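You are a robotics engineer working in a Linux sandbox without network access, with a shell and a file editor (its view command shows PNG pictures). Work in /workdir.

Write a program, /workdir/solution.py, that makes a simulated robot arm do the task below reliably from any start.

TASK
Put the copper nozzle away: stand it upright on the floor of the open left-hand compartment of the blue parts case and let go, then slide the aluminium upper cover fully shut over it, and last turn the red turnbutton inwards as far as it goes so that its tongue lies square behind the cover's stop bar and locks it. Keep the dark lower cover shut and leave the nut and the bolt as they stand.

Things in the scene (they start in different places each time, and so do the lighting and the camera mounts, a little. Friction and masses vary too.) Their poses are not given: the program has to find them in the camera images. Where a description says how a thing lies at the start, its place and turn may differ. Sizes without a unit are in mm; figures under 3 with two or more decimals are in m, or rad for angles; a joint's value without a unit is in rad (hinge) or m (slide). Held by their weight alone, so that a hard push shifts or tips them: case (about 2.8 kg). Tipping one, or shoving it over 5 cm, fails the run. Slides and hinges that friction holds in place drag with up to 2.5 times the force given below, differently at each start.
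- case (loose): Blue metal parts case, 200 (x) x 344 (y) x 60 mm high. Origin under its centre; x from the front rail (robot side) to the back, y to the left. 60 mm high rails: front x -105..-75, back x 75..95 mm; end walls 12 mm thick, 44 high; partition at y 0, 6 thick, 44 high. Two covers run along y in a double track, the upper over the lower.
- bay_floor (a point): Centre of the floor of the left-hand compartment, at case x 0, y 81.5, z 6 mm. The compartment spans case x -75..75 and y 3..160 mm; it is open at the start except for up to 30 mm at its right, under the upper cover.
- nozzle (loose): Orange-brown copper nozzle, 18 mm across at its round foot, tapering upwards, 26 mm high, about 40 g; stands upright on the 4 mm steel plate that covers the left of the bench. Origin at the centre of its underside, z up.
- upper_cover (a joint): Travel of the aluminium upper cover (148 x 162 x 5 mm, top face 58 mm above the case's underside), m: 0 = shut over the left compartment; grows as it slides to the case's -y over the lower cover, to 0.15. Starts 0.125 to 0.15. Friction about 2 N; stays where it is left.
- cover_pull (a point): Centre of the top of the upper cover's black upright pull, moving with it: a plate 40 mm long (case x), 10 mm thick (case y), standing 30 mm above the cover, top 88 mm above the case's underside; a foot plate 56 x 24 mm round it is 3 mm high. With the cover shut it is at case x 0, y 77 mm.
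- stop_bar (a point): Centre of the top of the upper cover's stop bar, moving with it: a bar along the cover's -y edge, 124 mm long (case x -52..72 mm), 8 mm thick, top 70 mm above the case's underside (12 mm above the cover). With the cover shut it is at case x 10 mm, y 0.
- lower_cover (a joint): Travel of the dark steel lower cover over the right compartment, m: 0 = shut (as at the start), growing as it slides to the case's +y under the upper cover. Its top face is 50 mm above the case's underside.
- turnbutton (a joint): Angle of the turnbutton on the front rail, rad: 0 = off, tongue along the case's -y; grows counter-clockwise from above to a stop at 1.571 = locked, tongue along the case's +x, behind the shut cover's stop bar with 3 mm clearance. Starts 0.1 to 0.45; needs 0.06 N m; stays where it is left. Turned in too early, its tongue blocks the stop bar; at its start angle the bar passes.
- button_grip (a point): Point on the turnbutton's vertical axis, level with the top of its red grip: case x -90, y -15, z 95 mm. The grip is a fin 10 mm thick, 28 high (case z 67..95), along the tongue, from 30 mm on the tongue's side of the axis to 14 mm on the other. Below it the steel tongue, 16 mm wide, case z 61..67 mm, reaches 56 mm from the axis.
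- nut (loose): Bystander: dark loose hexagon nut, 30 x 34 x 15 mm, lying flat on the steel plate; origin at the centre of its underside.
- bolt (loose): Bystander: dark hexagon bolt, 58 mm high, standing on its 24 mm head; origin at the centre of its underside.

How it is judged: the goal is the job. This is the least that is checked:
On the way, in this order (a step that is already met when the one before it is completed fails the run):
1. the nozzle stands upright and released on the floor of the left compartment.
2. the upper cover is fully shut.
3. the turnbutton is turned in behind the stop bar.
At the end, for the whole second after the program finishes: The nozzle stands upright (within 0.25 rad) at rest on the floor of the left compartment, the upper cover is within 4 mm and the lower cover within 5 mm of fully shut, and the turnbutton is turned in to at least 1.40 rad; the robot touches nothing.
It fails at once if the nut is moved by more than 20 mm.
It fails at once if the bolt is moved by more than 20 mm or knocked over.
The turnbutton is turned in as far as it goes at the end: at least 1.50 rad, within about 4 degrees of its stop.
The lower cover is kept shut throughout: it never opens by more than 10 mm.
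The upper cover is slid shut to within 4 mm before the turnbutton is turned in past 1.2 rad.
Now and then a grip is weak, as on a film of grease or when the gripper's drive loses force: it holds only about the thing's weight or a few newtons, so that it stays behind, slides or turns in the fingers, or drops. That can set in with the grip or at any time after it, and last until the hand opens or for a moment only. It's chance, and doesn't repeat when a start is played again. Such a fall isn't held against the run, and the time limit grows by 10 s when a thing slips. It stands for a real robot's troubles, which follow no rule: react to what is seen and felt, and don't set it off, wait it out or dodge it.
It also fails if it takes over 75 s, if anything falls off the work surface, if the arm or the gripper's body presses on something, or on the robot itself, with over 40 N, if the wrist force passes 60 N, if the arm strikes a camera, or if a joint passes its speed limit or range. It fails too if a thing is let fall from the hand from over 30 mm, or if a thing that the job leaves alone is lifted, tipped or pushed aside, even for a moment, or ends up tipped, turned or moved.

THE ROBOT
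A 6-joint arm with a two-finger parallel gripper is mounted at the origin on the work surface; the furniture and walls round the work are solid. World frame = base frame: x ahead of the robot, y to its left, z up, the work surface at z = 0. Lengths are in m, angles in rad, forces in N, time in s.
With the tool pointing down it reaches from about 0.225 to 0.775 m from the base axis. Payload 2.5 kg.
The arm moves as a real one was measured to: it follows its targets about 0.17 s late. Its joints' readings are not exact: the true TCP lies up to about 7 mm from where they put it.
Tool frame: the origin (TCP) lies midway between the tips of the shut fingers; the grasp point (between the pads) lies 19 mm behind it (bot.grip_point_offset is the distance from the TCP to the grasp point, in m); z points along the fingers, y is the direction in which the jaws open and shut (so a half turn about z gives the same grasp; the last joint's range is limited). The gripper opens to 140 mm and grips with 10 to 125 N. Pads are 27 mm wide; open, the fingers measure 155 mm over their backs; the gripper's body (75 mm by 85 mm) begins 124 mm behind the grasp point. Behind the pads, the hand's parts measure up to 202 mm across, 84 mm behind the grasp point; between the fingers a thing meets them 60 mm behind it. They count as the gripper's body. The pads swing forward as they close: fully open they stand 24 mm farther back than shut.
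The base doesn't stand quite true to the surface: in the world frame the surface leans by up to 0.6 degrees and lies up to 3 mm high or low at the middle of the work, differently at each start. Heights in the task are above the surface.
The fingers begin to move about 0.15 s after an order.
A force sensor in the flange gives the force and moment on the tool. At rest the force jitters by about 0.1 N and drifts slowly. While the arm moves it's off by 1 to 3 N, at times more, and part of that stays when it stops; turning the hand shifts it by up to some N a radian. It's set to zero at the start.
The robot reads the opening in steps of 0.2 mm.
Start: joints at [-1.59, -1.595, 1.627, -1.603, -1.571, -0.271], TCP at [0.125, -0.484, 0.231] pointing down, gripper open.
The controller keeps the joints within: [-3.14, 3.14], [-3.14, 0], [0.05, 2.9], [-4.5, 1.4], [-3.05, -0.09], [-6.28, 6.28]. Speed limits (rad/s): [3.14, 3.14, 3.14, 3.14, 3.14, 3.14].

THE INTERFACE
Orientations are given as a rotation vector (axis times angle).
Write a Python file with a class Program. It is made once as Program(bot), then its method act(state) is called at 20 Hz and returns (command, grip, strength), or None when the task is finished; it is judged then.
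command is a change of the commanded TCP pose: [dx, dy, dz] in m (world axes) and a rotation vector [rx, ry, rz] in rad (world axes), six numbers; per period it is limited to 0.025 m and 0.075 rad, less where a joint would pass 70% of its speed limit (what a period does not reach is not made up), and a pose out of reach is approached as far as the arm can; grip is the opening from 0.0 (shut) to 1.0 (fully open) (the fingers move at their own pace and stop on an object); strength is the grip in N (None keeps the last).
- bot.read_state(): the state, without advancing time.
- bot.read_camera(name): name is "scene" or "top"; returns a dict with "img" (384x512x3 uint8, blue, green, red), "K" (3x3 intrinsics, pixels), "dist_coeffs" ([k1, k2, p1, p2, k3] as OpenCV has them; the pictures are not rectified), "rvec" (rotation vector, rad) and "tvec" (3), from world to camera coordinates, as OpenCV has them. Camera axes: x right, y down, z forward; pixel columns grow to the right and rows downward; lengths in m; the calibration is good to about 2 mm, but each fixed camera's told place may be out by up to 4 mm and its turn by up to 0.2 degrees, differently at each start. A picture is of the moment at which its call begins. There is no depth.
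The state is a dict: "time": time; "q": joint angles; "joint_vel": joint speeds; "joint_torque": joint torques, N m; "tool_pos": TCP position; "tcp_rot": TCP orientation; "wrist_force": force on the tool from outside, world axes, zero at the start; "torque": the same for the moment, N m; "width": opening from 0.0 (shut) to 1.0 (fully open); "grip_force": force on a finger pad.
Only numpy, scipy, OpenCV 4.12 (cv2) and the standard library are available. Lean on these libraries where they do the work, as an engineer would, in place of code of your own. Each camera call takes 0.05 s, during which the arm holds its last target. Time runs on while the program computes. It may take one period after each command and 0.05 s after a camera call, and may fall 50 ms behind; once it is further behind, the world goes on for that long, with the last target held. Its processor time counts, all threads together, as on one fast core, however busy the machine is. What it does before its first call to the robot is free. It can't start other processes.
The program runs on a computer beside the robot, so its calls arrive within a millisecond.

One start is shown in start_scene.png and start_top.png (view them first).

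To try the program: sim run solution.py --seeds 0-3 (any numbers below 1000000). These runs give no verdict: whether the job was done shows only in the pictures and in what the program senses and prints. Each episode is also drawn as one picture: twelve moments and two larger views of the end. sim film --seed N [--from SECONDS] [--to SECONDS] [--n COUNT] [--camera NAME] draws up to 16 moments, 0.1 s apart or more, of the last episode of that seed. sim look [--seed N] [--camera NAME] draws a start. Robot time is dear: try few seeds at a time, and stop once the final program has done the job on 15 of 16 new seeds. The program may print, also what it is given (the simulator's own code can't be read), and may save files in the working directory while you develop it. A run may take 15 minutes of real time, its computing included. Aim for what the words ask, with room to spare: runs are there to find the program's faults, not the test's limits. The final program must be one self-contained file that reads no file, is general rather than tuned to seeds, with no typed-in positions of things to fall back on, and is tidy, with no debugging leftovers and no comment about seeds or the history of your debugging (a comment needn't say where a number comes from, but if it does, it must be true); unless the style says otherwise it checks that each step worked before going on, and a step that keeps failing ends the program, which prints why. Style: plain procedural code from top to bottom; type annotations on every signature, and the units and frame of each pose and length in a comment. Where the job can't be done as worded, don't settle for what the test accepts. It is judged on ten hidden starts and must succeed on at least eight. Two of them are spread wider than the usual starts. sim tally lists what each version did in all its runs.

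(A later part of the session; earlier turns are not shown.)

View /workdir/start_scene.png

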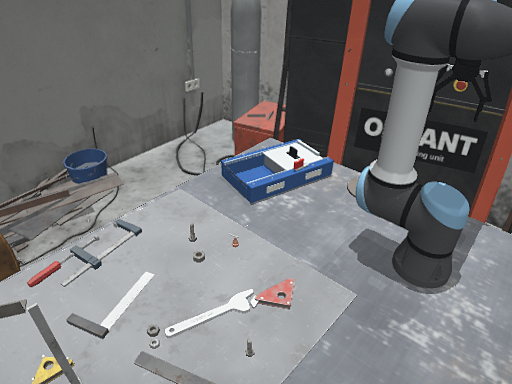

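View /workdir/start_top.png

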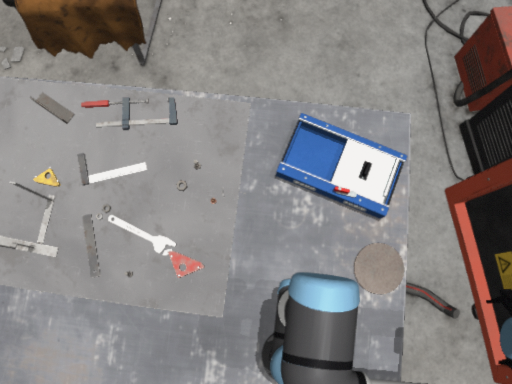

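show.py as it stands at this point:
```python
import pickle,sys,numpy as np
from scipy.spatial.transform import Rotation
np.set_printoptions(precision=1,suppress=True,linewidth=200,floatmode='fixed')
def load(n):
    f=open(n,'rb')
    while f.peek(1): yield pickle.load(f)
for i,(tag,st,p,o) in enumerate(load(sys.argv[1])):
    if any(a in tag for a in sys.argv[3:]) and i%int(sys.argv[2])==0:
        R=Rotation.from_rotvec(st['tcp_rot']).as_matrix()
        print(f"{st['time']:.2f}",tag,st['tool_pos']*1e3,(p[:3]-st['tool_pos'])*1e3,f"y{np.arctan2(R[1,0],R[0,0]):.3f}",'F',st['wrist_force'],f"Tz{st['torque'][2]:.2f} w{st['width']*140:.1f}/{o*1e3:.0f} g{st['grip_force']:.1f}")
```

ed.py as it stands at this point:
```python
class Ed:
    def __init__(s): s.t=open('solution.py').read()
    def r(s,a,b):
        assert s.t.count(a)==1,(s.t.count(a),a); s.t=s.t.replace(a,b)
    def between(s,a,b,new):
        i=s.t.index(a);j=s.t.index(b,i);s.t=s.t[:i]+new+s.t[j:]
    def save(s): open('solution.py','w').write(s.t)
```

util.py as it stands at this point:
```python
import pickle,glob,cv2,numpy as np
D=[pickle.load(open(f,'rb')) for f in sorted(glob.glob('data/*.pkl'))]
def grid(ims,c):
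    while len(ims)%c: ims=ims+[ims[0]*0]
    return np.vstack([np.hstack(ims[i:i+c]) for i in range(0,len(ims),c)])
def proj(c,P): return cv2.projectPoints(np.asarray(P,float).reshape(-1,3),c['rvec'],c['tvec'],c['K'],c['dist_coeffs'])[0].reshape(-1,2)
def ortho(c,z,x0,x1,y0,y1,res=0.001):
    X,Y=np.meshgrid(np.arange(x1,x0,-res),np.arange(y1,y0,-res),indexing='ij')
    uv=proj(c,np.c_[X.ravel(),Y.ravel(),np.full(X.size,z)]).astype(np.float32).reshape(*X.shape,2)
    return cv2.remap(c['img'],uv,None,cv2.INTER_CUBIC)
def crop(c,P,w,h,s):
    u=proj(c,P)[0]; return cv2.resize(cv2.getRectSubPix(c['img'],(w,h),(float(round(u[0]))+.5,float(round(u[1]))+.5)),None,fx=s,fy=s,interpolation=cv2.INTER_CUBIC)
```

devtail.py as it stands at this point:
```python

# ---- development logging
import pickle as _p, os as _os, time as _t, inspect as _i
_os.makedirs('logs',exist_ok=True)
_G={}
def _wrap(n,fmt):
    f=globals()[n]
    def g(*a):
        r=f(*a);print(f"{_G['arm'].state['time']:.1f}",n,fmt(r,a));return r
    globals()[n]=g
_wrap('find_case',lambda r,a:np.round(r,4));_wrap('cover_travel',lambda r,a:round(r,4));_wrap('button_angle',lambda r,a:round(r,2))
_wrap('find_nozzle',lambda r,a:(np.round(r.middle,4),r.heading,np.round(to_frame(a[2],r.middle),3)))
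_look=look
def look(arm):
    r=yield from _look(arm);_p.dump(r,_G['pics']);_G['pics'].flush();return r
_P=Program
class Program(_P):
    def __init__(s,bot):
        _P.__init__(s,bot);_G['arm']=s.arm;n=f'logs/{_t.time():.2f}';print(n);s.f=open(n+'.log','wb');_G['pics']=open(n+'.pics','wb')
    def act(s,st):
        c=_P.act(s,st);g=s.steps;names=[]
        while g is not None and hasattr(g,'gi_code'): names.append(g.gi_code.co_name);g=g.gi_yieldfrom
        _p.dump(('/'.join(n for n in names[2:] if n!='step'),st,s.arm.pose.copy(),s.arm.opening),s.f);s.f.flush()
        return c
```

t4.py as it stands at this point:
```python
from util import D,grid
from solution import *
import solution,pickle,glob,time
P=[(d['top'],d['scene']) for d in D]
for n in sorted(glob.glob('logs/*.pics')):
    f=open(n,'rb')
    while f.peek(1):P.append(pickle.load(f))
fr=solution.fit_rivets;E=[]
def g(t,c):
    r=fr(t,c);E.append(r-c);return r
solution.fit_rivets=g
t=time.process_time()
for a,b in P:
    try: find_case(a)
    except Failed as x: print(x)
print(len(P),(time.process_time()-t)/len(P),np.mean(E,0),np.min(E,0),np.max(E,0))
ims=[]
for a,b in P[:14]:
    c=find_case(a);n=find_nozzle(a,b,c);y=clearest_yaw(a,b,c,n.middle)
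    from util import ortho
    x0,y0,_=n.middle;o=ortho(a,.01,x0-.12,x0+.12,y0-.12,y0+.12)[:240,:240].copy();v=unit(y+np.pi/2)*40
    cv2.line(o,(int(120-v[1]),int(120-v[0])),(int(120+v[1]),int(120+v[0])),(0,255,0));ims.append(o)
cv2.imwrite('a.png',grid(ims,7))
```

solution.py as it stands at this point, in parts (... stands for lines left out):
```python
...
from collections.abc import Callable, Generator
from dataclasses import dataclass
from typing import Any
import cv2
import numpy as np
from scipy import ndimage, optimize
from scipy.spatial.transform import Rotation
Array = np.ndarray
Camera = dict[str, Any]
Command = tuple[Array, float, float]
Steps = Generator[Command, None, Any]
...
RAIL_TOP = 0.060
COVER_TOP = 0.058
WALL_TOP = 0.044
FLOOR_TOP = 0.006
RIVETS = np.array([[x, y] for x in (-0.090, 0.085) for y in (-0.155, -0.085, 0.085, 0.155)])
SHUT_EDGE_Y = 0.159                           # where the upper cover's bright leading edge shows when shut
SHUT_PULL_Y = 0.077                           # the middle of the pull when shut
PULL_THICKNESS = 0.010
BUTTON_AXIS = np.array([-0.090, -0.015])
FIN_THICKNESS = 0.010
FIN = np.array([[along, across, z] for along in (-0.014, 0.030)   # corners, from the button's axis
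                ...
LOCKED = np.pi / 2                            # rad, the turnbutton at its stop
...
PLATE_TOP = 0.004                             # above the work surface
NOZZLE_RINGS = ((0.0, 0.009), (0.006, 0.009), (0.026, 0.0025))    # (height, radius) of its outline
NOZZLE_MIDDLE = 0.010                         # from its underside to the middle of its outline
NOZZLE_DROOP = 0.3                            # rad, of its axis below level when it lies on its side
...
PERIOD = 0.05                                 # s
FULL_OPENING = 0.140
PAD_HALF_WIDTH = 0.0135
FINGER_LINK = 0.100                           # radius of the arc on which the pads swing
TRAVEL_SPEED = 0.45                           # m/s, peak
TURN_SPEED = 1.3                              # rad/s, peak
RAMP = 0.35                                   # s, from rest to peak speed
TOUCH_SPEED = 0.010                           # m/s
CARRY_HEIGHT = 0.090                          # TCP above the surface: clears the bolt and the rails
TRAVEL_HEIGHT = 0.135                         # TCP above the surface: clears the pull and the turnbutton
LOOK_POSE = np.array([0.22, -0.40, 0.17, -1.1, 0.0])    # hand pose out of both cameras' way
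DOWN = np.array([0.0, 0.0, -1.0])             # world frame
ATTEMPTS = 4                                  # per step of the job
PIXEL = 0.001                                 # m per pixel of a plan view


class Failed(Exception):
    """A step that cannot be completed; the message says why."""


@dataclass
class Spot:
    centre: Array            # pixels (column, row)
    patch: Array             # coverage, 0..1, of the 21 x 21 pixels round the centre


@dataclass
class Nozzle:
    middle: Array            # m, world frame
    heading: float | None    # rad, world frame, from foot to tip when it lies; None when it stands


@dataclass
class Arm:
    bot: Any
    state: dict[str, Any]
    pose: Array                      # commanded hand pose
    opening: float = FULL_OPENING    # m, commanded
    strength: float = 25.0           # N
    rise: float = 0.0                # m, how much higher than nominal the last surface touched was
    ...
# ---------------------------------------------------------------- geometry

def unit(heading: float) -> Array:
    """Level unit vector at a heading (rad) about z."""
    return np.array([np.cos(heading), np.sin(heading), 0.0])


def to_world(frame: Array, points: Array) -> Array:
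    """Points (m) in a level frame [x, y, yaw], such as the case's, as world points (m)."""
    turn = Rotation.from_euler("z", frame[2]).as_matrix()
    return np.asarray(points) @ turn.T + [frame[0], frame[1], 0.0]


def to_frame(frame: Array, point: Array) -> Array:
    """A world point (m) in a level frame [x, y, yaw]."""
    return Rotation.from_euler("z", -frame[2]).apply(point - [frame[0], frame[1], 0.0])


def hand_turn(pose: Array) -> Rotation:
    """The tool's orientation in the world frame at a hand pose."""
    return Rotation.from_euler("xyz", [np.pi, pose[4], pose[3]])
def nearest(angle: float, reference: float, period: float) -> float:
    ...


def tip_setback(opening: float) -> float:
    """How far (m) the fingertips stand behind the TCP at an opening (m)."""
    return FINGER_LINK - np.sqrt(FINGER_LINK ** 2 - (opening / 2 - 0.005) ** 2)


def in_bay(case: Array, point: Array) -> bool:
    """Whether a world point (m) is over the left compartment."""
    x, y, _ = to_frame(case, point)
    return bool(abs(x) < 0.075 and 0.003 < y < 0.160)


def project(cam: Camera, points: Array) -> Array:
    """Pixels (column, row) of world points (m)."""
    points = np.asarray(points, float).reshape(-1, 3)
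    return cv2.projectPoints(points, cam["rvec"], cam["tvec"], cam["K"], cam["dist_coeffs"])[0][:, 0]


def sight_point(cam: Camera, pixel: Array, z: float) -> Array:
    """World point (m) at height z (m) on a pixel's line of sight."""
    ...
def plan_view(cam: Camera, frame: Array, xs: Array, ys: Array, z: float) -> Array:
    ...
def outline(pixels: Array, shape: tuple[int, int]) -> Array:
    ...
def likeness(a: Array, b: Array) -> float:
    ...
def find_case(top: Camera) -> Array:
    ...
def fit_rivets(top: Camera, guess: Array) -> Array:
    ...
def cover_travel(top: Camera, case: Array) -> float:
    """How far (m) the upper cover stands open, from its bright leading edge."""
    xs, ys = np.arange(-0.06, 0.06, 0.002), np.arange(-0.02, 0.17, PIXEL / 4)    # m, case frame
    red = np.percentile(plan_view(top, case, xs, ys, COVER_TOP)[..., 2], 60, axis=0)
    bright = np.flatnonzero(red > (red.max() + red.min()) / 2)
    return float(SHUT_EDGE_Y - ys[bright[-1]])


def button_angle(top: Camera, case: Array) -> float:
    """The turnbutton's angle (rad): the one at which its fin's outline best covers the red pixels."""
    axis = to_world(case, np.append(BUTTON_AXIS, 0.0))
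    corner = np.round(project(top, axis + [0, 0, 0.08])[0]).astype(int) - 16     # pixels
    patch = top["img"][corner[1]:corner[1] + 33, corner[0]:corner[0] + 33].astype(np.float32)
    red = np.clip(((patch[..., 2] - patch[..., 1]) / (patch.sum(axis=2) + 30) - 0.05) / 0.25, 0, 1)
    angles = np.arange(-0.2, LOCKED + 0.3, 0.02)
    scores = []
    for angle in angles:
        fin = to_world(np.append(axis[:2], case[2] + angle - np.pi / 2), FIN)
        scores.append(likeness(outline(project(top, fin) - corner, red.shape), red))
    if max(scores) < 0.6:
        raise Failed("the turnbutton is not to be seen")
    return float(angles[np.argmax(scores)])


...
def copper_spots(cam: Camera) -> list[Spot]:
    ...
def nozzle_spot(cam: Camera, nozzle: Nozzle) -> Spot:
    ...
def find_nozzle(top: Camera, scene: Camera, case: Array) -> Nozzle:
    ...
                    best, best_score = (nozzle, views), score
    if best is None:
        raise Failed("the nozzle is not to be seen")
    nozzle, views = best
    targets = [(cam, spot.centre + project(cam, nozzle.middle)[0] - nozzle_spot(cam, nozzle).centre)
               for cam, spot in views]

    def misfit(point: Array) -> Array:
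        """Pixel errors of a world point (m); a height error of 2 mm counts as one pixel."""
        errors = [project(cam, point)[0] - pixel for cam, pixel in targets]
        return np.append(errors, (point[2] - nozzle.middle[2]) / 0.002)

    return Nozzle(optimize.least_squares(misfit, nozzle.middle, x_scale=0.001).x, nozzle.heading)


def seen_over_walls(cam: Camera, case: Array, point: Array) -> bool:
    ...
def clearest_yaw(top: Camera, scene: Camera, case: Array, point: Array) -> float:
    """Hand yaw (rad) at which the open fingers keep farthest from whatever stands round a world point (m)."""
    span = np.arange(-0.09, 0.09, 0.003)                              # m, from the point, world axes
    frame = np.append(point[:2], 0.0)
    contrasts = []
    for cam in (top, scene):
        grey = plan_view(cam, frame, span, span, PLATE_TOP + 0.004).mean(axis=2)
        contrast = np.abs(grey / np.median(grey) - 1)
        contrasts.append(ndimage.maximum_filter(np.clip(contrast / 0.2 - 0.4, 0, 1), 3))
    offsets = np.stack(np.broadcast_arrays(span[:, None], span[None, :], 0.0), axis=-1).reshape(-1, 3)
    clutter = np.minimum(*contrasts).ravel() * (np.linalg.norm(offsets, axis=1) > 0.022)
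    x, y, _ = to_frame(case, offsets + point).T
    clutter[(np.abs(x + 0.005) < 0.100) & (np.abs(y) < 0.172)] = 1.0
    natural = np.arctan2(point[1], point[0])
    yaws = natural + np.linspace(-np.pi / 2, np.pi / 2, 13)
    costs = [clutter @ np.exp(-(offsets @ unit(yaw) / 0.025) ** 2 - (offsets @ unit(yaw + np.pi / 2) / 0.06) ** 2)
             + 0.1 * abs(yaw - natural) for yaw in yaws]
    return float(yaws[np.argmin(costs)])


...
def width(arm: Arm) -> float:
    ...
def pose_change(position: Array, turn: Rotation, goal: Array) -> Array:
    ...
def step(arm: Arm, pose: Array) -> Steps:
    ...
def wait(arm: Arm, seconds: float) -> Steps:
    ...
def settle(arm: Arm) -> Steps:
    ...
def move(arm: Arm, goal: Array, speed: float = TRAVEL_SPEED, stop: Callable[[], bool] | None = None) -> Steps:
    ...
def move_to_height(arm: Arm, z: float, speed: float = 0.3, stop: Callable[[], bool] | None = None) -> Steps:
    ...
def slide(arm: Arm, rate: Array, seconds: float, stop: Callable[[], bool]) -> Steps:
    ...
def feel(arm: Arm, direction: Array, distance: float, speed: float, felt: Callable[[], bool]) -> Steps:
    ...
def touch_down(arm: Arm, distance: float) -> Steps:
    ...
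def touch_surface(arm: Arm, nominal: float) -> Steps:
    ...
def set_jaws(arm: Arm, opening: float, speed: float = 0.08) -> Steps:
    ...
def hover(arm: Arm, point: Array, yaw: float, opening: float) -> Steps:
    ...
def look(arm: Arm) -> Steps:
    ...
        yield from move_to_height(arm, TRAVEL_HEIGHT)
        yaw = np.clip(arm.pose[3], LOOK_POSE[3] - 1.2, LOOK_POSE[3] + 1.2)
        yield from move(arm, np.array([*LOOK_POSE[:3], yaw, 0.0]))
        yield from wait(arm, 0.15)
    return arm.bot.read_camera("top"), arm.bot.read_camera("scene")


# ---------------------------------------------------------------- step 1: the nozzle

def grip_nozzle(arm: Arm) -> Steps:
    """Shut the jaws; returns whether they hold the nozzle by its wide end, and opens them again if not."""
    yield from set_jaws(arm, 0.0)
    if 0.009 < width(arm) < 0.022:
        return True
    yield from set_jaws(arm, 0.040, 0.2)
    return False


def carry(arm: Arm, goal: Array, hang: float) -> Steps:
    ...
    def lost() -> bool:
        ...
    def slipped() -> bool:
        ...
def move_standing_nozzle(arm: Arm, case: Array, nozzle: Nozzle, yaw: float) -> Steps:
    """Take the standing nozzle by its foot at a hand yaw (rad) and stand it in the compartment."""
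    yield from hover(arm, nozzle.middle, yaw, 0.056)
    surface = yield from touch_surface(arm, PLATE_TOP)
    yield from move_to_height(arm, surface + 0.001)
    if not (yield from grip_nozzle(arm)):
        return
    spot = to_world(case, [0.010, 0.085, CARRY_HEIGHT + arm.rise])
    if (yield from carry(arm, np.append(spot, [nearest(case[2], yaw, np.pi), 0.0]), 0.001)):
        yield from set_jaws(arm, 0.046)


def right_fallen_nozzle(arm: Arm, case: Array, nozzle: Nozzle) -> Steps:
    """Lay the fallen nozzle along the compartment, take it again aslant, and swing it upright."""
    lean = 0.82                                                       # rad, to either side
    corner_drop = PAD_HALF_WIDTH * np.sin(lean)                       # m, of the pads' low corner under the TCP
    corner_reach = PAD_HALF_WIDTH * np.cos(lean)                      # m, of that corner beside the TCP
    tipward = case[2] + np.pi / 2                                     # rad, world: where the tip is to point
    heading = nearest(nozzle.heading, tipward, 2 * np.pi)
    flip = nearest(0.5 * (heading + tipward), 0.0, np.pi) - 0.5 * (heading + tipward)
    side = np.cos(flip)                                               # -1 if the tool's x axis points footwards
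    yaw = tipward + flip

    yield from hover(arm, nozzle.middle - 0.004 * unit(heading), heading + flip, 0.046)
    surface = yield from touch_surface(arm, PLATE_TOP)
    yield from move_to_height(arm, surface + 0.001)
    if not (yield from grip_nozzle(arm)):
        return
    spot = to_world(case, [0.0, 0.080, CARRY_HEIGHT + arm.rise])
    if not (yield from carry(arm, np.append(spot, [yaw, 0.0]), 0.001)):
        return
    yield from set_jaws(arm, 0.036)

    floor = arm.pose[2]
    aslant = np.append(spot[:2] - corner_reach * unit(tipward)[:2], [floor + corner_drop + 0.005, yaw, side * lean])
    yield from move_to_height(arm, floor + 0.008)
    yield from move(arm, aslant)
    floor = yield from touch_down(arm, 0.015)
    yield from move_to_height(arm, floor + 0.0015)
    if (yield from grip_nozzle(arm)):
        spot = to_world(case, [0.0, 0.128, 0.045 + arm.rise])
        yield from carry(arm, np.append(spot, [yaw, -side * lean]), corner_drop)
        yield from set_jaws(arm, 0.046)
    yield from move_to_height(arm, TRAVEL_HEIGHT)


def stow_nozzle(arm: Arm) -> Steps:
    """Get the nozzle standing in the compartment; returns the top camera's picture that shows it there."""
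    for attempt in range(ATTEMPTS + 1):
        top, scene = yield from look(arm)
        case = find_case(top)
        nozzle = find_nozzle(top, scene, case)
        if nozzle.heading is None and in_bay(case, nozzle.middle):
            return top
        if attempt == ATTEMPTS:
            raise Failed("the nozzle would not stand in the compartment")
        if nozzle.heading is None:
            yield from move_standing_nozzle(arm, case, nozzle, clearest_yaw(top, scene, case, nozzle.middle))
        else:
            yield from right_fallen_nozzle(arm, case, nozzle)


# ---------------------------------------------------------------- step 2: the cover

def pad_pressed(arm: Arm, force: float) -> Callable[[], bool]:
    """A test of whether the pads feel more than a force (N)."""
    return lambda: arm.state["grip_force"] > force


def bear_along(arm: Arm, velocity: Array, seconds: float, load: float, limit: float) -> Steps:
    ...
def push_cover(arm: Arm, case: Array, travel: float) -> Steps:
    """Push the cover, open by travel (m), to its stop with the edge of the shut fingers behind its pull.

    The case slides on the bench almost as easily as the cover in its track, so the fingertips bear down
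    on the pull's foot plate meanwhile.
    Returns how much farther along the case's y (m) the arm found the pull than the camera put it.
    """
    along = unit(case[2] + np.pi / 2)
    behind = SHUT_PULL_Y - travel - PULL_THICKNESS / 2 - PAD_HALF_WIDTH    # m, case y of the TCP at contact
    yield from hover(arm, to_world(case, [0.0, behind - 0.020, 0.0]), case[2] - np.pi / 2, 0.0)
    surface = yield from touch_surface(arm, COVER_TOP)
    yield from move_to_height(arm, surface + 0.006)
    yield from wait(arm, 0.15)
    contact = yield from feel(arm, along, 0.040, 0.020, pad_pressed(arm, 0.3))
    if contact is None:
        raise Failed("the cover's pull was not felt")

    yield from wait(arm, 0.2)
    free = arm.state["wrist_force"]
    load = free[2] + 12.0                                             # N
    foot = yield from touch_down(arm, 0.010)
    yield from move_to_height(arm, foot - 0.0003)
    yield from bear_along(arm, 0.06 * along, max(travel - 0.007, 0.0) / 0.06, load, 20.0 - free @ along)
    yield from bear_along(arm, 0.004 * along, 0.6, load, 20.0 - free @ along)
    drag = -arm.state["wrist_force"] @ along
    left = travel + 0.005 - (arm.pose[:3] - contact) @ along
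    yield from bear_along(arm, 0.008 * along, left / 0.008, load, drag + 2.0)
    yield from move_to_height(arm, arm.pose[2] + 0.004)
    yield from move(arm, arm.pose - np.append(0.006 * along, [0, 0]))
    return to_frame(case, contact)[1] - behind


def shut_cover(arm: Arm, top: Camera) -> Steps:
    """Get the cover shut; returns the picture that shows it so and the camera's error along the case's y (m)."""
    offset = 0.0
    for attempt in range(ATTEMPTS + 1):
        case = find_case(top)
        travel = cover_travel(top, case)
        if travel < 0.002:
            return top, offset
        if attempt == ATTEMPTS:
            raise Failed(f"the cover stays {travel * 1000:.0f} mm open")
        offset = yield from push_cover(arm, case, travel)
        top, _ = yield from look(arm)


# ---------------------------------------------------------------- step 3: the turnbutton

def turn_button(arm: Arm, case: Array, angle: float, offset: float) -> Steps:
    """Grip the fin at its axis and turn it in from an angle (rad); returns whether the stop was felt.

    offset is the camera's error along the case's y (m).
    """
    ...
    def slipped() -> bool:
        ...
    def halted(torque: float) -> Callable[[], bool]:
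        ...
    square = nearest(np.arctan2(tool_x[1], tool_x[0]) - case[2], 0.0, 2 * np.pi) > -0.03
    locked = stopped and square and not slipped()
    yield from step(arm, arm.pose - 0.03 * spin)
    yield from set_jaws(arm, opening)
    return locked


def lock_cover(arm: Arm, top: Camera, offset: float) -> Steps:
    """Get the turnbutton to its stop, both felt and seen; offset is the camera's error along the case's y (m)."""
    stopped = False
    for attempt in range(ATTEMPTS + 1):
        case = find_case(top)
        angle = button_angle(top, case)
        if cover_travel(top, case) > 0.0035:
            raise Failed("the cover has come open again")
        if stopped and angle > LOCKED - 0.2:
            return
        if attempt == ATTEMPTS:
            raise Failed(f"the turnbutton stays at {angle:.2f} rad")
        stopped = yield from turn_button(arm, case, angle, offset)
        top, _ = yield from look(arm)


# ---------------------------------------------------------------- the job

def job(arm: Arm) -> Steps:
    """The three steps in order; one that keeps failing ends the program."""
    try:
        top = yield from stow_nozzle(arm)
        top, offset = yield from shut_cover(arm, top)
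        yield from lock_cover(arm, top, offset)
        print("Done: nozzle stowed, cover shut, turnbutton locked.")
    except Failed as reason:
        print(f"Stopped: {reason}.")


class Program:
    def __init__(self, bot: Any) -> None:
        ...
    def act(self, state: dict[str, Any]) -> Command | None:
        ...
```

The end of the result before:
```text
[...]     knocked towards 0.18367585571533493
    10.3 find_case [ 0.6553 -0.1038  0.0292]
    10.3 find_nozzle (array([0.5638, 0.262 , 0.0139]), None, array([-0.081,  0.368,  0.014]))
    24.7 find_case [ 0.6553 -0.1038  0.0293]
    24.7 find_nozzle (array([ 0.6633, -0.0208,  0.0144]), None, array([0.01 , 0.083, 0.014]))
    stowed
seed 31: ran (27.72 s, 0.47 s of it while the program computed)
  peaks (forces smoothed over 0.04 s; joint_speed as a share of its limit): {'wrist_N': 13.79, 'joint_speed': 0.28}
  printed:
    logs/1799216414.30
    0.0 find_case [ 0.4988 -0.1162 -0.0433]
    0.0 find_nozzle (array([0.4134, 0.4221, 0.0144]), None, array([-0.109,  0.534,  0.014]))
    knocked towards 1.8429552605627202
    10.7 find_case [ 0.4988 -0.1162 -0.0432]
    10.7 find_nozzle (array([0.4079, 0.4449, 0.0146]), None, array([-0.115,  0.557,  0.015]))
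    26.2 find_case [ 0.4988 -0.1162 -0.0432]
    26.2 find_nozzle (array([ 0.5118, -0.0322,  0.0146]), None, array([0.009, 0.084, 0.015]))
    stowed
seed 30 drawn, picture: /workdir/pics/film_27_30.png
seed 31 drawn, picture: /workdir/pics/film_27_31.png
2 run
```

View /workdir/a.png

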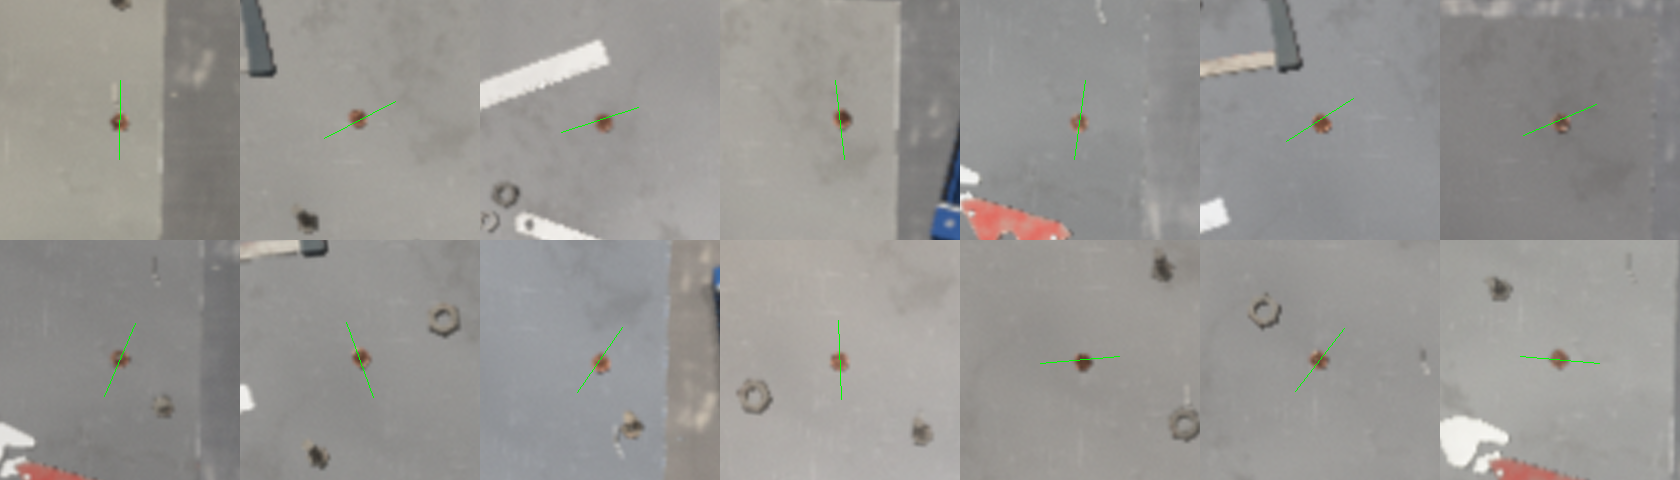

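```bash
cd /workdir; python3 show.py logs/1799216260.83.log 1 grip_nozzle carry | head -40 | cut -d' ' -f1,3- | cut -c1-130; python3 show.py logs/1799216260.83.log 3 push_cover/bear push_cover/touch_down push_cover/move| cut -d' ' -f1,3-
cat > knock.py <<'E'

def job(arm):
    rng=np.random.default_rng()
    try:
        top,scene=yield from look(arm);case=find_case(top);n=find_nozzle(top,scene,case)
        a=np.arctan2(n.middle[1],n.middle[0])+rng.uniform(-1.5,1.5);s=-1
        yield from hover(arm,n.middle,a,.056)
        z=yield from touch_surface(arm,PLATE_TOP)
        yield from move_to_height(arm,z+.001);yield from grip_nozzle(arm)
        s=rng.choice([-1,1]) if abs(a-np.arctan2(n.middle[1],n.middle[0]))>.9 else -1
        yield from move_to_height(arm,z+.02)
        yield from move(arm,np.r_[arm.pose[:2],z+.022,a,s*1.0]);yield from settle(arm)
        yield from set_jaws(arm,.05,.2)
        print('laid towards',(a+(s<0)*np.pi)%(2*np.pi))
        yield from move(arm,np.r_[arm.pose[:2],.1,a,0])
        yield from stow_nozzle(arm);print('stowed')
    except Failed as r: print('Stopped',r)
E
cat dev.py knock.py > devk.py;  sim run devk.py --seeds 30-31
```

```text
5.86 [563.5 271.5   7.5] [0.0 0.0 2.2] y1.496 F [0.6 0.9 0.1] Tz0.01 w55.9/52 g0.0
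5.91 [563.6 271.5   8.3] [-0.0  0.0  1.4] y1.496 F [ 0.4  0.7 -0.0] Tz0.01 w55.9/48 g0.0
5.96 [563.6 271.6   8.9] [-0.0 -0.0  0.8] y1.496 F [0.4 0.9 0.2] Tz-0.00 w55.9/44 g0.0
6.01 [563.6 271.6   9.2] [-0.0 -0.0  0.4] y1.496 F [0.6 0.5 0.1] Tz0.01 w55.9/40 g0.0
6.06 [563.6 271.5   9.4] [-0.0 -0.0  0.2] y1.496 F [0.2 0.8 0.2] Tz0.03 w52.2/36 g0.0
6.11 [563.6 271.5   9.6] [-0.0 -0.0  0.1] y1.496 F [ 0.2  0.7 -0.0] Tz0.01 w48.1/32 g0.0
6.16 [563.6 271.6   9.6] [-0.0 -0.0  0.1] y1.496 F [ 0.5  0.9 -0.2] Tz0.00 w44.1/28 g0.0
6.21 [563.6 271.5   9.7] [-0.0 -0.0  0.0] y1.496 F [0.2 0.6 0.3] Tz0.01 w40.2/24 g0.0
6.26 [563.5 271.5   9.7] [-0.0  0.0  0.0] y1.496 F [0.4 0.6 0.1] Tz0.01 w36.1/20 g0.0
6.31 [563.6 271.5   9.7] [-0.0 -0.0 -0.0] y1.496 F [0.5 0.4 0.3] Tz0.00 w32.1/16 g0.0
6.36 [563.5 271.6   9.7] [ 0.0 -0.0 -0.0] y1.496 F [0.5 0.5 0.2] Tz0.02 w28.2/12 g0.0
6.41 [563.6 271.5   9.7] [-0.0  0.0 -0.0] y1.496 F [ 0.4  0.8 -0.3] Tz0.00 w24.1/8 g0.0
6.46 [563.5 271.5   9.7] [ 0.0 -0.0  0.0] y1.496 F [0.5 0.5 0.1] Tz0.01 w20.2/4 g0.0
6.51 [563.6 271.5   9.7] [-0.0 -0.0 -0.1] y1.496 F [0.4 0.5 1.1] Tz-0.00 w16.4/0 g9.7
6.56 [563.7 271.6   9.8] [-0.1 -0.0 -0.2] y1.496 F [0.4 0.6 1.3] Tz-0.00 w15.0/0 g25.9
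6.61 [563.7 271.6   9.8] [-0.1 -0.0 -0.1] y1.496 F [0.4 0.2 1.8] Tz0.01 w15.0/0 g25.9
6.66 [563.7 271.6   9.8] [-0.1 -0.0 -0.1] y1.496 F [0.4 0.5 1.3] Tz0.01 w15.0/0 g25.9
6.71 [563.7 271.6   9.8] [-0.1 -0.0 -0.2] y1.496 F [0.3 0.6 1.9] Tz0.02 w15.0/0 g25.8
6.76 [563.7 271.6   9.8] [-0.1 -0.0 -0.1] y1.496 F [0.3 0.7 0.5] Tz0.02 w15.7/0 g18.3
6.81 [563.6 271.6   9.8] [-0.1 -0.0 -0.1] y1.496 F [0.4 0.9 0.6] Tz0.02 w16.2/0 g11.5
6.86 [563.6 271.6   9.8] [-0.1 -0.0  0.6] y1.496 F [0.5 0.6 1.2] Tz0.01 w16.2/0 g11.0
6.91 [563.6 271.6   9.8] [-0.1 -0.0  2.6] y1.496 F [0.4 0.5 0.8] Tz0.01 w16.2/0 g10.8
6.96 [563.6 271.5   9.8] [-0.0  0.0  5.9] y1.496 F [ 0.3  0.4 -0.2] Tz0.02 w16.2/0 g10.7
7.01 [563.4 271.5  10.3] [ 0.1  0.0 10.2] y1.496 F [ 0.4  0.8 -0.7] Tz0.01 w16.2/0 g10.2
7.06 [563.4 271.5  11.5] [ 0.2  0.0 15.0] y1.496 F [ 0.2  0.2 -0.7] Tz0.01 w16.2/0 g9.1
7.11 [563.4 271.5  13.8] [ 0.2  0.1 20.2] y1.496 F [ 0.6  0.7 -0.8] Tz0.01 w16.2/0 g7.0
7.16 [563.4 271.5  17.2] [ 0.2  0.1 25.6] y1.496 F [1.0 0.5 0.8] Tz0.02 w15.2/0 g5.4
7.21 [563.5 271.5  22.0] [ 0.1  0.0 30.2] y1.496 F [0.4 0.6 3.6] Tz0.01 w12.0/0 g8.8
7.26 [563.6 271.6  28.1] [-0.0 -0.0 33.5] y1.496 F [-0.6  0.3  4.4] Tz-0.00 w8.2/0 g10.5
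7.31 [563.7 271.6  35.4] [-0.2 -0.1 26.3] y1.496 F [1.1 0.6 0.3] Tz0.01 w2.1/0 g0.0
7.36 [563.7 271.6  43.2] [-0.1 -0.0 18.4] y1.496 F [ 0.3 -0.0 -0.1] Tz0.01 w0.0/0 g0.0
7.41 [563.9 271.6  50.5] [-0.4 -0.1 11.1] y1.496 F [ 0.0 -0.0  1.1] Tz0.01 w0.0/0 g0.0
7.46 [564.0 271.7  55.4] [-0.5 -0.1  6.2] y1.496 F [-0.1  0.9  1.4] Tz0.02 w0.0/0 g0.0
7.51 [563.9 271.6  58.3] [-0.4 -0.1  3.4] y1.496 F [0.8 0.5 0.5] Tz0.00 w0.0/0 g0.0
7.56 [563.8 271.6  59.8] [-0.3 -0.1  1.8] y1.496 F [0.7 0.4 0.5] Tz0.01 w0.0/0 g0.0
7.61 [563.7 271.6  60.7] [-0.2 -0.1  1.0] y1.496 F [ 0.8  0.1 -0.1] Tz0.00 w0.0/0 g0.0
16.37 [555.0 271.5   7.6] [0.0 0.0 2.2] y1.764 F [0.2 1.1 0.2] Tz0.01 w55.9/52 g0.0
16.42 [555.0 271.5   8.4] [-0.0  0.0  1.4] y1.764 F [0.8 0.7 0.0] Tz0.01 w55.9/48 g0.0
16.47 [555.0 271.5   8.9] [-0.0 -0.0  0.8] y1.764 F [0.7 0.7 0.2] Tz0.01 w55.9/44 g0.0
16.52 [555.0 271.5   9.3] [-0.0 -0.0  0.5] y1.764 F [0.2 0.5 0.3] Tz-0.01 w55.9/40 g0.0
30.62 [ 588.7 -151.8   63.5] [ 0.0 -0.0  5.2] y-1.665 F [-0.6  0.2  0.1] Tz0.00 w0.0/0 g0.0
32.42 [ 590.6 -132.0   69.3] [-0.0 -0.2 -1.4] y-1.665 F [-0.3 -0.1  0.6] Tz-0.00 w-0.0/0 g0.0
32.58 [ 590.6 -132.1   68.3] [-0.0 -0.0 -2.0] y-1.665 F [-0.4  0.1  0.4] Tz-0.01 w-0.0/0 g0.0
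32.73 [ 590.6 -132.1   66.9] [-0.0 -0.0 -2.0] y-1.665 F [-0.0  0.3  0.5] Tz0.00 w-0.0/0 g0.0
32.88 [ 590.7 -132.2   65.6] [0.0 0.0 1.0] y-1.665 F [-2.5  0.8  8.7] Tz0.03 w0.0/0 g3.9
33.02 [ 590.6 -132.1   65.8] [ 0.0 -0.0 -0.4] y-1.665 F [-0.3  0.1  0.7] Tz-0.00 w-0.0/0 g0.1
33.17 [ 590.7 -132.1   65.7] [ 0.5  5.9 -0.6] y-1.665 F [-0.6  0.1  3.0] Tz0.01 w0.0/0 g1.2
33.33 [ 591.2 -129.0   65.7] [ 0.9 11.8 -0.7] y-1.666 F [-1.1 -4.2  4.4] Tz0.02 w0.0/0 g2.7
33.48 [ 592.0 -121.1   65.6] [ 1.0 12.8 -0.7] y-1.666 F [-1.6 -4.0  5.9] Tz0.03 w0.0/0 g3.2
33.62 [ 592.8 -112.3   65.5] [ 0.9 13.0 -0.8] y-1.666 F [-2.3 -3.4  7.6] Tz0.03 w0.0/0 g3.5
33.77 [ 593.7 -103.4   65.5] [ 0.9 13.1 -0.8] y-1.666 F [-2.5 -3.7  8.3] Tz0.03 w0.0/0 g3.8
33.92 [594.6 -94.4  65.4] [ 0.9 13.1 -0.8] y-1.666 F [-2.5 -3.7  8.8] Tz0.03 w0.0/0 g4.1
34.08 [595.5 -85.5  65.4] [ 0.8 13.1 -0.9] y-1.666 F [-2.7 -3.0  8.6] Tz0.03 w0.0/0 g4.3
34.23 [596.3 -76.5  65.4] [ 0.8 13.1 -0.9] y-1.666 F [-2.6 -3.3  9.2] Tz0.04 w0.0/0 g4.4
34.38 [597.2 -67.5  65.3] [ 0.8 13.0 -0.9] y-1.666 F [-2.7 -3.3  9.6] Tz0.03 w0.0/0 g4.5
34.52 [598.1 -58.6  65.3] [ 0.8 13.0 -0.9] y-1.666 F [-2.4 -3.6  9.2] Tz0.04 w0.0/0 g4.6
34.67 [599.0 -49.6  65.2] [ 0.7 13.0 -0.9] y-1.666 F [-2.1 -3.9 10.3] Tz0.04 w0.0/0 g4.8
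34.83 [599.8 -40.7  65.2] [ 0.7 13.0 -0.9] y-1.666 F [-2.4 -3.4 10.3] Tz0.03 w0.0/0 g4.8
34.98 [600.7 -31.7  65.2] [ 0.7 13.0 -0.9] y-1.666 F [-2.9 -3.9 10.1] Tz0.04 w0.0/0 g4.9
35.12 [601.6 -22.7  65.2] [ 0.7 13.0 -1.0] y-1.666 F [-2.2 -3.7 10.5] Tz0.03 w0.0/0 g5.0
35.27 [602.4 -13.8  65.1] [ 0.7 13.0 -1.0] y-1.666 F [-2.3 -4.3 10.0] Tz0.03 w0.0/0 g5.0
35.42 [603.3  -4.8  65.1] [ 0.4 10.2 -1.0] y-1.665 F [-2.4 -3.6 10.6] Tz0.02 w0.0/0 g5.1
35.58 [604.0   2.5  65.1] [-0.2  3.5 -1.0] y-1.665 F [-2.1 -2.8 10.6] Tz0.02 w0.0/0 g5.1
35.73 [604.2   4.8  65.0] [-0.4  1.8 -1.0] y-1.665 F [-2.4 -3.3 10.7] Tz0.03 w0.0/0 g5.3
35.88 [604.3   5.7  65.1] [-0.5  1.5 -1.0] y-1.665 F [-2.3 -3.1 11.0] Tz0.03 w0.0/0 g5.4
36.02 [604.4   6.4  65.0] [-0.4  1.7 -1.0] y-1.665 F [-2.5 -3.3 11.6] Tz0.03 w0.0/0 g5.6
36.17 [604.4   7.1  65.0] [-0.4  2.1 -1.0] y-1.665 F [-2.2 -3.3 11.6] Tz0.03 w0.0/0 g5.7
36.33 [604.5   8.1  65.0] [-0.4  2.2 -1.1] y-1.666 F [-2.6 -3.4 11.7] Tz0.04 w0.0/0 g5.8
36.48 [604.7   9.3  65.0] [-0.4  2.2 -1.1] y-1.665 F [-2.5 -3.4 11.8] Tz0.04 w0.0/0 g5.8
36.62 [604.8  10.5  65.0] [-0.4  2.3 -1.1] y-1.665 F [-2.9 -3.3 11.9] Tz0.03 w0.0/0 g5.9
36.77 [604.9  11.7  65.0] [-0.4  2.2 -1.1] y-1.665 F [-3.2 -3.1 12.6] Tz0.03 w0.0/0 g5.9
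36.92 [605.0  12.8  65.0] [-0.4  2.2 -1.1] y-1.665 F [-2.8 -3.3 12.7] Tz0.04 w0.0/0 g5.9
37.08 [605.1  13.7  65.0] [-0.4  2.1 -0.6] y-1.666 F [-3.0 -6.7 12.5] Tz0.04 w0.0/0 g6.6
37.23 [605.1  14.4  65.2] [-0.4  1.5  2.7] y-1.666 F [ 0.8 -5.9  1.7] Tz0.01 w-0.0/0 g3.5
37.38 [604.5  14.9  66.6] [-0.3 -4.3  1.3] y-1.666 F [-0.2 -3.7 -2.7] Tz0.01 w-0.0/0 g1.8
seed 30: ran (38.43 s, 0.33 s of it while the program computed)
  peaks (forces smoothed over 0.04 s; joint_speed as a share of its limit): {'wrist_N': 14.59, 'joint_speed': 0.41}
  printed:
    logs/1799216494.33
    0.0 find_case [ 0.6553 -0.1038  0.0293]
    0.0 find_nozzle (array([0.5414, 0.2585, 0.0138]), None, array([-0.103,  0.365,  0.014]))
    laid towards 2.6024381512950576
    13.7 find_case [ 0.6553 -0.1038  0.0293]
    13.7 find_nozzle (array([0.5243, 0.2619, 0.0134]), np.float64(2.6179938779914944), array([-0.12 ,  0.369,  0.013]))
    37.0 find_case [ 0.6553 -0.1038  0.0293]
    37.0 find_nozzle (array([0.6449, 0.0208, 0.014 ]), None, array([-0.007,  0.125,  0.014]))
    stowed
seed 31: ran (40.74 s, 0.29 s of it while the program computed)
  peaks (forces smoothed over 0.04 s; joint_speed as a share of its limit): {'wrist_N': 12.85, 'joint_speed': 0.56}
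  printed:
    logs/1799216494.33
    0.0 find_case [ 0.4988 -0.1162 -0.0433]
    0.0 find_nozzle (array([0.4134, 0.4221, 0.0144]), None, array([-0.109,  0.534,  0.014]))
    laid towards 5.690470536345756
    14.2 find_case [ 0.4988 -0.1162 -0.0433]
    14.2 find_nozzle (array([0.4315, 0.411 , 0.0141]), np.float64(5.585053606381854), array([-0.09 ,  0.524,  0.014]))
    39.3 find_case [ 0.4988 -0.1162 -0.0433]
    39.3 find_nozzle (array([0.5086, 0.0111, 0.014 ]), None, array([0.004, 0.128, 0.014]))
    stowed
seed 30 drawn, picture: /workdir/pics/film_29_30.png
seed 31 drawn, picture: /workdir/pics/film_29_31.png
2 run
Traceback (most recent call last):
  File "/workdir/show.py", line 10, in <module>
    print(f"{st['time']:.2f}",tag,st['tool_pos']*1e3,(p[:3]-st['tool_pos'])*1e3,f"y{np.arctan2(R[1,0],R[0,0]):.3f}",'F',st['wrist_force'],f"Tz{st['torque'][2]:.2f} w{st['width']*140:.1f}/{o*1e3:.0f} g{st['grip_force']:.1f}")
    ~~~~~^^^^^^^^^^^^^^^^^^^^^^^^^^^^^^^^^^^^^^^^^^^^^^^^^^^^^^^^^^^^^^^^^^^^^^^^^^^^^^^^^^^^^^^^^^^^^^^^^^^^^^^^^^^^^^^^^^^^^^^^^^^^^^^^^^^^^^^^^^^^^^^^^^^^^^^^^^^^^^^^^^^^^^^^^^^^^^^^^^^^^^^^^^^^^^^^^^^^^^^^^^^^^^^^^^^^^^^
BrokenPipeError: [Errno 32] Broken pipe
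```

```bash
cd /workdir; python3 - <<'E'
from ed import Ed
e=Ed()
e.r('''@dataclass
class Arm:''','''@dataclass
class View:
    top: Camera
    scene: Camera
    case: Array              # case pose


@dataclass
class Arm:''')
e.between("    red = np.percentile(plan_view","def button_angle",'''    red = np.percentile(plan_view(top, case, xs, ys, COVER_TOP)[..., 2], 60, axis=0)
    rough = ndimage.gaussian_filter1d(np.log(red + 30), 8, order=1).argmin()     # in ratios, to outdo shadows
    near = slice(max(rough - 24, 0), rough + 16)
    bright = red[near] > (red[near].max() + red[near].min()) / 2
    return float(SHUT_EDGE_Y - ys[near][bright][-1])


''')
e.r("ys = np.arange(-0.06, 0.06, 0.002), np.arange(-0.02, 0.17, PIXEL / 4)","ys = np.arange(-0.06, 0.06, 0.002), np.arange(-0.002, 0.168, PIXEL / 4)")
e.between("def look(","# ---------------------------------------------------------------- step 1",'''def photograph(arm: Arm) -> View:
    """Both cameras' pictures and the case pose in them."""
    top, scene = arm.bot.read_camera("top"), arm.bot.read_camera("scene")
    return View(top, scene, find_case(top))


def look(arm: Arm) -> Steps:
    """Take the hand up and out of the cameras' way; returns what they see."""
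    yield from move_to_height(arm, TRAVEL_HEIGHT)
    yaw = np.clip(arm.pose[3], LOOK_POSE[3] - 1.2, LOOK_POSE[3] + 1.2)
    yield from move(arm, np.array([*LOOK_POSE[:3], yaw, 0.0]))
    yield from wait(arm, 0.15)
    return photograph(arm)


''')
e.between("def grip_nozzle","def carry",'''def clear_of_walls(case: Array, point: Array, yaw: float, opening: float) -> Array:
    """The nearest TCP place to a world point (m) at which the fingers, at a yaw (rad) and an opening (m),
    still straddle the point and go down past the case's walls."""
    reach_x, reach_y = PAD_HALF_WIDTH + 0.004, opening / 2 + 0.012    # m, tool frame, with a margin
    fingers = np.array([[x, y, 0.0] for x in np.linspace(-reach_x, reach_x, 5)
                        for y in np.linspace(-reach_y, reach_y, 11)])
    shifts = [np.array([x, y, 0.0]) for x in np.linspace(-0.009, 0.009, 7)
              for y in np.linspace(-1, 1, 7) * (opening / 2 - 0.012)]
    hand = np.append(point[:2], yaw)
    for shift in sorted(shifts, key=np.linalg.norm):
        places = to_world(hand, fingers + shift)
        if in_bay(case, places).all() or not over_case(case, places).any():
            return to_world(hand, shift)
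    raise Failed("the nozzle is too near a wall of the case for the fingers")


def grip_nozzle(arm: Arm) -> Steps:
    """Shut the jaws; returns whether they hold the nozzle firmly by its wide end, and opens them if not."""
    for _ in range(2):
        yield from set_jaws(arm, 0.0)
        between = 0.009 < width(arm) < 0.022
        if between and arm.state["grip_force"] > 0.7 * arm.strength:
            return True
        yield from set_jaws(arm, 0.036, 0.2)
        if not between:
            break
    return False


def pick_nozzle(arm: Arm, case: Array, foot: Array, yaw: float, opening: float) -> Steps:
    """Grip the nozzle's foot (m, world) from above at a yaw (rad), from an opening (m); returns whether it holds."""
    yield from hover(arm, clear_of_walls(case, foot, yaw, opening), yaw, opening)
    surface = yield from touch_surface(arm, PLATE_TOP)
    yield from move_to_height(arm, surface + 0.001)
    return (yield from grip_nozzle(arm))


''')
e.between("    yield from hover(arm, nozzle.middle, yaw, 0.056)","    spot = to_world(case, [0.010",'''    if not (yield from pick_nozzle(arm, case, nozzle.middle, yaw, 0.056)):
        return
''')
e.between("    yield from hover(arm, nozzle.middle - 0.004","    spot = to_world(case, [0.0, 0.080",'''    if not (yield from pick_nozzle(arm, case, nozzle.middle - 0.004 * unit(heading), heading + flip, 0.046)):
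        return
''')
e.between("def in_bay","def project(",'''def in_bay(case: Array, points: Array) -> Array:
    """Which world points (m) are over the left compartment."""
    x, y, _ = to_frame(case, points).T
    return (np.abs(x) < 0.075) & (y > 0.003) & (y < 0.160)


def over_case(case: Array, points: Array) -> Array:
    """Which world points (m) are over the case."""
    x, y, _ = to_frame(case, points).T
    return (x > -0.105) & (x < 0.095) & (np.abs(y) < 0.172)


''')
e.r('''point: Array) -> Array:
    """A world point (m) in a level frame [x, y, yaw]."""
    return Rotation.from_euler("z", -frame[2]).apply(point - ''','''points: Array) -> Array:
    """World points (m) in a level frame [x, y, yaw]."""
    return Rotation.from_euler("z", -frame[2]).apply(points - ''')
e.r('''    x, y, _ = to_frame(case, offsets + point).T
    clutter[(np.abs(x + 0.005) < 0.100) & (np.abs(y) < 0.172)] = 1.0
''','''    clutter[over_case(case, offsets + point)] = 1.0
''')
e.between("def stow_nozzle","# ---------------------------------------------------------------- step 2",'''def stow_nozzle(arm: Arm, view: View) -> Steps:
    """Get the nozzle standing in the compartment; returns the view that shows it there."""
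    for attempt in range(ATTEMPTS + 1):
        nozzle = find_nozzle(view.top, view.scene, view.case)
        if nozzle.heading is None and in_bay(view.case, nozzle.middle):
            return view
        if attempt == ATTEMPTS:
            raise Failed("the nozzle would not stand in the compartment")
        if nozzle.heading is None:
            yaw = clearest_yaw(view.top, view.scene, view.case, nozzle.middle)
            yield from move_standing_nozzle(arm, view.case, nozzle, yaw)
        else:
            yield from right_fallen_nozzle(arm, view.case, nozzle)
        view = yield from look(arm)


''')
e.r('''    yield from move_to_height(arm, arm.pose[2] + 0.004)
''','''    yield from step(arm, np.append(arm.state["tool_pos"] - 0.003 * DOWN, arm.pose[3:]))
    yield from wait(arm, 0.1)
''')
e.between("def shut_cover","# ---------------------------------------------------------------- step 3",'''def shut_cover(arm: Arm, view: View) -> Steps:
    """Get the cover shut; returns the view that shows it so and the camera's error along the case's y (m)."""
    offset = 0.0
    for attempt in range(ATTEMPTS + 1):
        travel = cover_travel(view.top, view.case)
        if travel < 0.002:
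            return view, offset
        if attempt == ATTEMPTS:
            raise Failed(f"the cover stays {travel * 1000:.0f} mm open")
        offset = yield from push_cover(arm, view.case, travel)
        view = yield from look(arm)


''')
e.between("def lock_cover","# ---------------------------------------------------------------- the job",'''def lock_cover(arm: Arm, view: View, offset: float) -> Steps:
    """Get the turnbutton to its stop, both felt and seen; offset is the camera's error along the case's y (m)."""
    felt = False
    for attempt in range(ATTEMPTS + 1):
        angle = button_angle(view.top, view.case)
        if cover_travel(view.top, view.case) > 0.0035:
            raise Failed("the cover has come open again")
        if felt and angle > LOCKED - 0.2:
            return
        if attempt == ATTEMPTS:
            raise Failed(f"the turnbutton's stop was not reached; it stands at about {angle:.2f} rad")
        felt = yield from turn_button(arm, view.case, angle, offset)
        view = yield from look(arm)


''')
e.r('''        top = yield from stow_nozzle(arm)
        top, offset = yield from shut_cover(arm, top)
        yield from lock_cover(arm, top, offset)
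''','''        view = yield from stow_nozzle(arm, photograph(arm))
        view, offset = yield from shut_cover(arm, view)
        yield from lock_cover(arm, view, offset)
''')
e.save()
s=open('devtail.py').read()
s=s[:s.index("_look=look")]+'''_ph=photograph
def photograph(arm):
    class B:
        def read_camera(s,n): return c[n]
    c={n:arm.bot.read_camera(n) for n in('top','scene')};_p.dump((c['top'],c['scene']),_G['pics']);_G['pics'].flush()
    return _ph(Arm(B(),0,0))
'''+s[s.index("_P=Program"):]
open('devtail.py','w').write(s)
E
cat > t5.py <<'E'
from util import D,grid
from solution import *
import solution,pickle,glob,time
P=[(d['top'],d['scene']) for d in D]
for n in sorted(glob.glob('logs/*.pics')):
    f=open(n,'rb')
    while f.peek(1):P.append(pickle.load(f))
for a,b in P:
    c=find_case(a);t=cover_travel(a,c);out=[round(t,4)]
    if t>.1:
        n=find_nozzle(a,b,c);out+=[bool(in_bay(c,n.middle)),n.heading and round(n.heading,2)]
        for cam in(a,b):
            u=project(cam,n.middle)[0];s=min(copper_spots(cam),key=lambda s:np.linalg.norm(s.centre-u))
            sc=[likeness(nozzle_spot(cam,Nozzle(n.middle,h)).patch,s.patch) for h in [None,*np.arange(36)*np.pi/18]]
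            k=np.argmax(sc[1:]);out+=[f"up{sc[0]:.3f} lie{sc[1+k]:.3f}@{k*np.pi/18:.2f} rev{sc[1+(k+18)%36]:.3f}"]
    print(*out)
E
python3 t5.py
```

```text
0.1303 False None up0.981 lie0.873@0.00 rev0.860 up0.979 lie0.932@5.41 rev0.853
0.139 False None up0.974 lie0.882@0.87 rev0.869 up0.974 lie0.880@5.76 rev0.873
0.1417 False None up0.979 lie0.883@0.52 rev0.854 up0.976 lie0.962@5.76 rev0.870
0.1425 False None up0.980 lie0.901@0.17 rev0.864 up0.969 lie0.858@2.44 rev0.856
0.1487 False None up0.986 lie0.881@1.05 rev0.859 up0.976 lie0.946@5.41 rev0.863
0.1378 False None up0.984 lie0.903@0.70 rev0.863 up0.962 lie0.913@5.76 rev0.883
0.1308 False None up0.980 lie0.901@1.05 rev0.868 up0.980 lie0.921@5.59 rev0.894
0.1412 False None up0.980 lie0.899@1.05 rev0.870 up0.979 lie0.952@5.41 rev0.860
0.1427 False None up0.985 lie0.901@0.35 rev0.880 up0.967 lie0.923@5.76 rev0.880
0.1397 False None up0.986 lie0.886@0.87 rev0.873 up0.967 lie0.886@5.59 rev0.874
0.1285 False None up0.989 lie0.893@0.35 rev0.873 up0.987 lie0.916@5.59 rev0.884
0.1457 False None up0.964 lie0.851@1.05 rev0.834 up0.981 lie0.923@5.59 rev0.871
0.1482 False None up0.986 lie0.882@0.52 rev0.873 up0.985 lie0.951@5.59 rev0.878
0.146 False None up0.981 lie0.884@0.00 rev0.866 up0.981 lie0.942@5.41 rev0.870
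0.1415 False None up0.980 lie0.885@0.52 rev0.857 up0.975 lie0.961@5.76 rev0.869
0.1415 True None up0.986 lie0.901@5.59 rev0.877 up0.990 lie0.886@2.27 rev0.877
0.001
0.0013
0.1247 False None up0.985 lie0.899@0.35 rev0.867 up0.976 lie0.915@5.59 rev0.876
0.1247 True None up0.957 lie0.920@5.93 rev0.867 up0.980 lie0.898@2.09 rev0.857
-0.0005
-0.0008
0.1298 False None up0.979 lie0.881@0.52 rev0.854 up0.978 lie0.958@5.59 rev0.870
0.1298 True None up0.983 lie0.906@5.59 rev0.893 up0.983 lie0.902@2.09 rev0.873
0.0003
0.0003
0.1343 False None up0.982 lie0.881@0.87 rev0.865 up0.866 lie0.817@2.62 rev0.792
0.1343 True None up0.983 lie0.920@0.00 rev0.879 up0.984 lie0.898@2.62 rev0.869
-0.0003
-0.0003
0.1417 False None up0.981 lie0.887@0.35 rev0.864 up0.986 lie0.919@5.76 rev0.878
0.1417 True None up0.975 lie0.927@5.93 rev0.884 up0.979 lie0.884@2.09 rev0.835
-0.0005
-0.0003
0.1338 False None up0.979 lie0.890@1.05 rev0.865 up0.969 lie0.957@5.59 rev0.854
0.1338 True None up0.981 lie0.903@0.00 rev0.887 up0.980 lie0.896@2.44 rev0.861
0.0003
0.0008
0.1452 False None up0.982 lie0.894@0.35 rev0.872 up0.980 lie0.904@5.76 rev0.869
0.1452 True None up0.974 lie0.932@6.11 rev0.894 up0.973 lie0.893@2.62 rev0.857
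0.001
0.001
0.1452 False None up0.982 lie0.894@0.35 rev0.872 up0.980 lie0.904@5.76 rev0.869
0.1452 False None up0.981 lie0.882@1.22 rev0.857 up0.984 lie0.883@5.59 rev0.880
0.1452 True None up0.972 lie0.929@6.11 rev0.892 up0.971 lie0.890@2.79 rev0.839
0.0005
0.0008
0.1435 False None up0.986 lie0.884@0.17 rev0.864 up0.982 lie0.898@5.59 rev0.880
0.1435 False None up0.985 lie0.881@0.00 rev0.860 up0.980 lie0.901@5.59 rev0.871
0.1435 True None up0.976 lie0.929@5.76 rev0.895 up0.983 lie0.903@1.92 rev0.863
0.1253 False None up0.970 lie0.875@0.52 rev0.846 up0.976 lie0.964@5.76 rev0.854
0.1253 False None up0.981 lie0.889@0.00 rev0.872 up0.975 lie0.965@5.76 rev0.849
0.1253 True None up0.984 lie0.902@5.24 rev0.881 up0.985 lie0.904@5.24 rev0.896
0.1435 False None up0.986 lie0.884@0.17 rev0.864 up0.982 lie0.898@5.59 rev0.880
0.1435 False 2.62 up0.860 lie0.963@2.62 rev0.862 up0.845 lie0.966@2.62 rev0.847
0.1253 True None up0.984 lie0.896@6.11 rev0.880 up0.872 lie0.878@5.59 rev0.842
```

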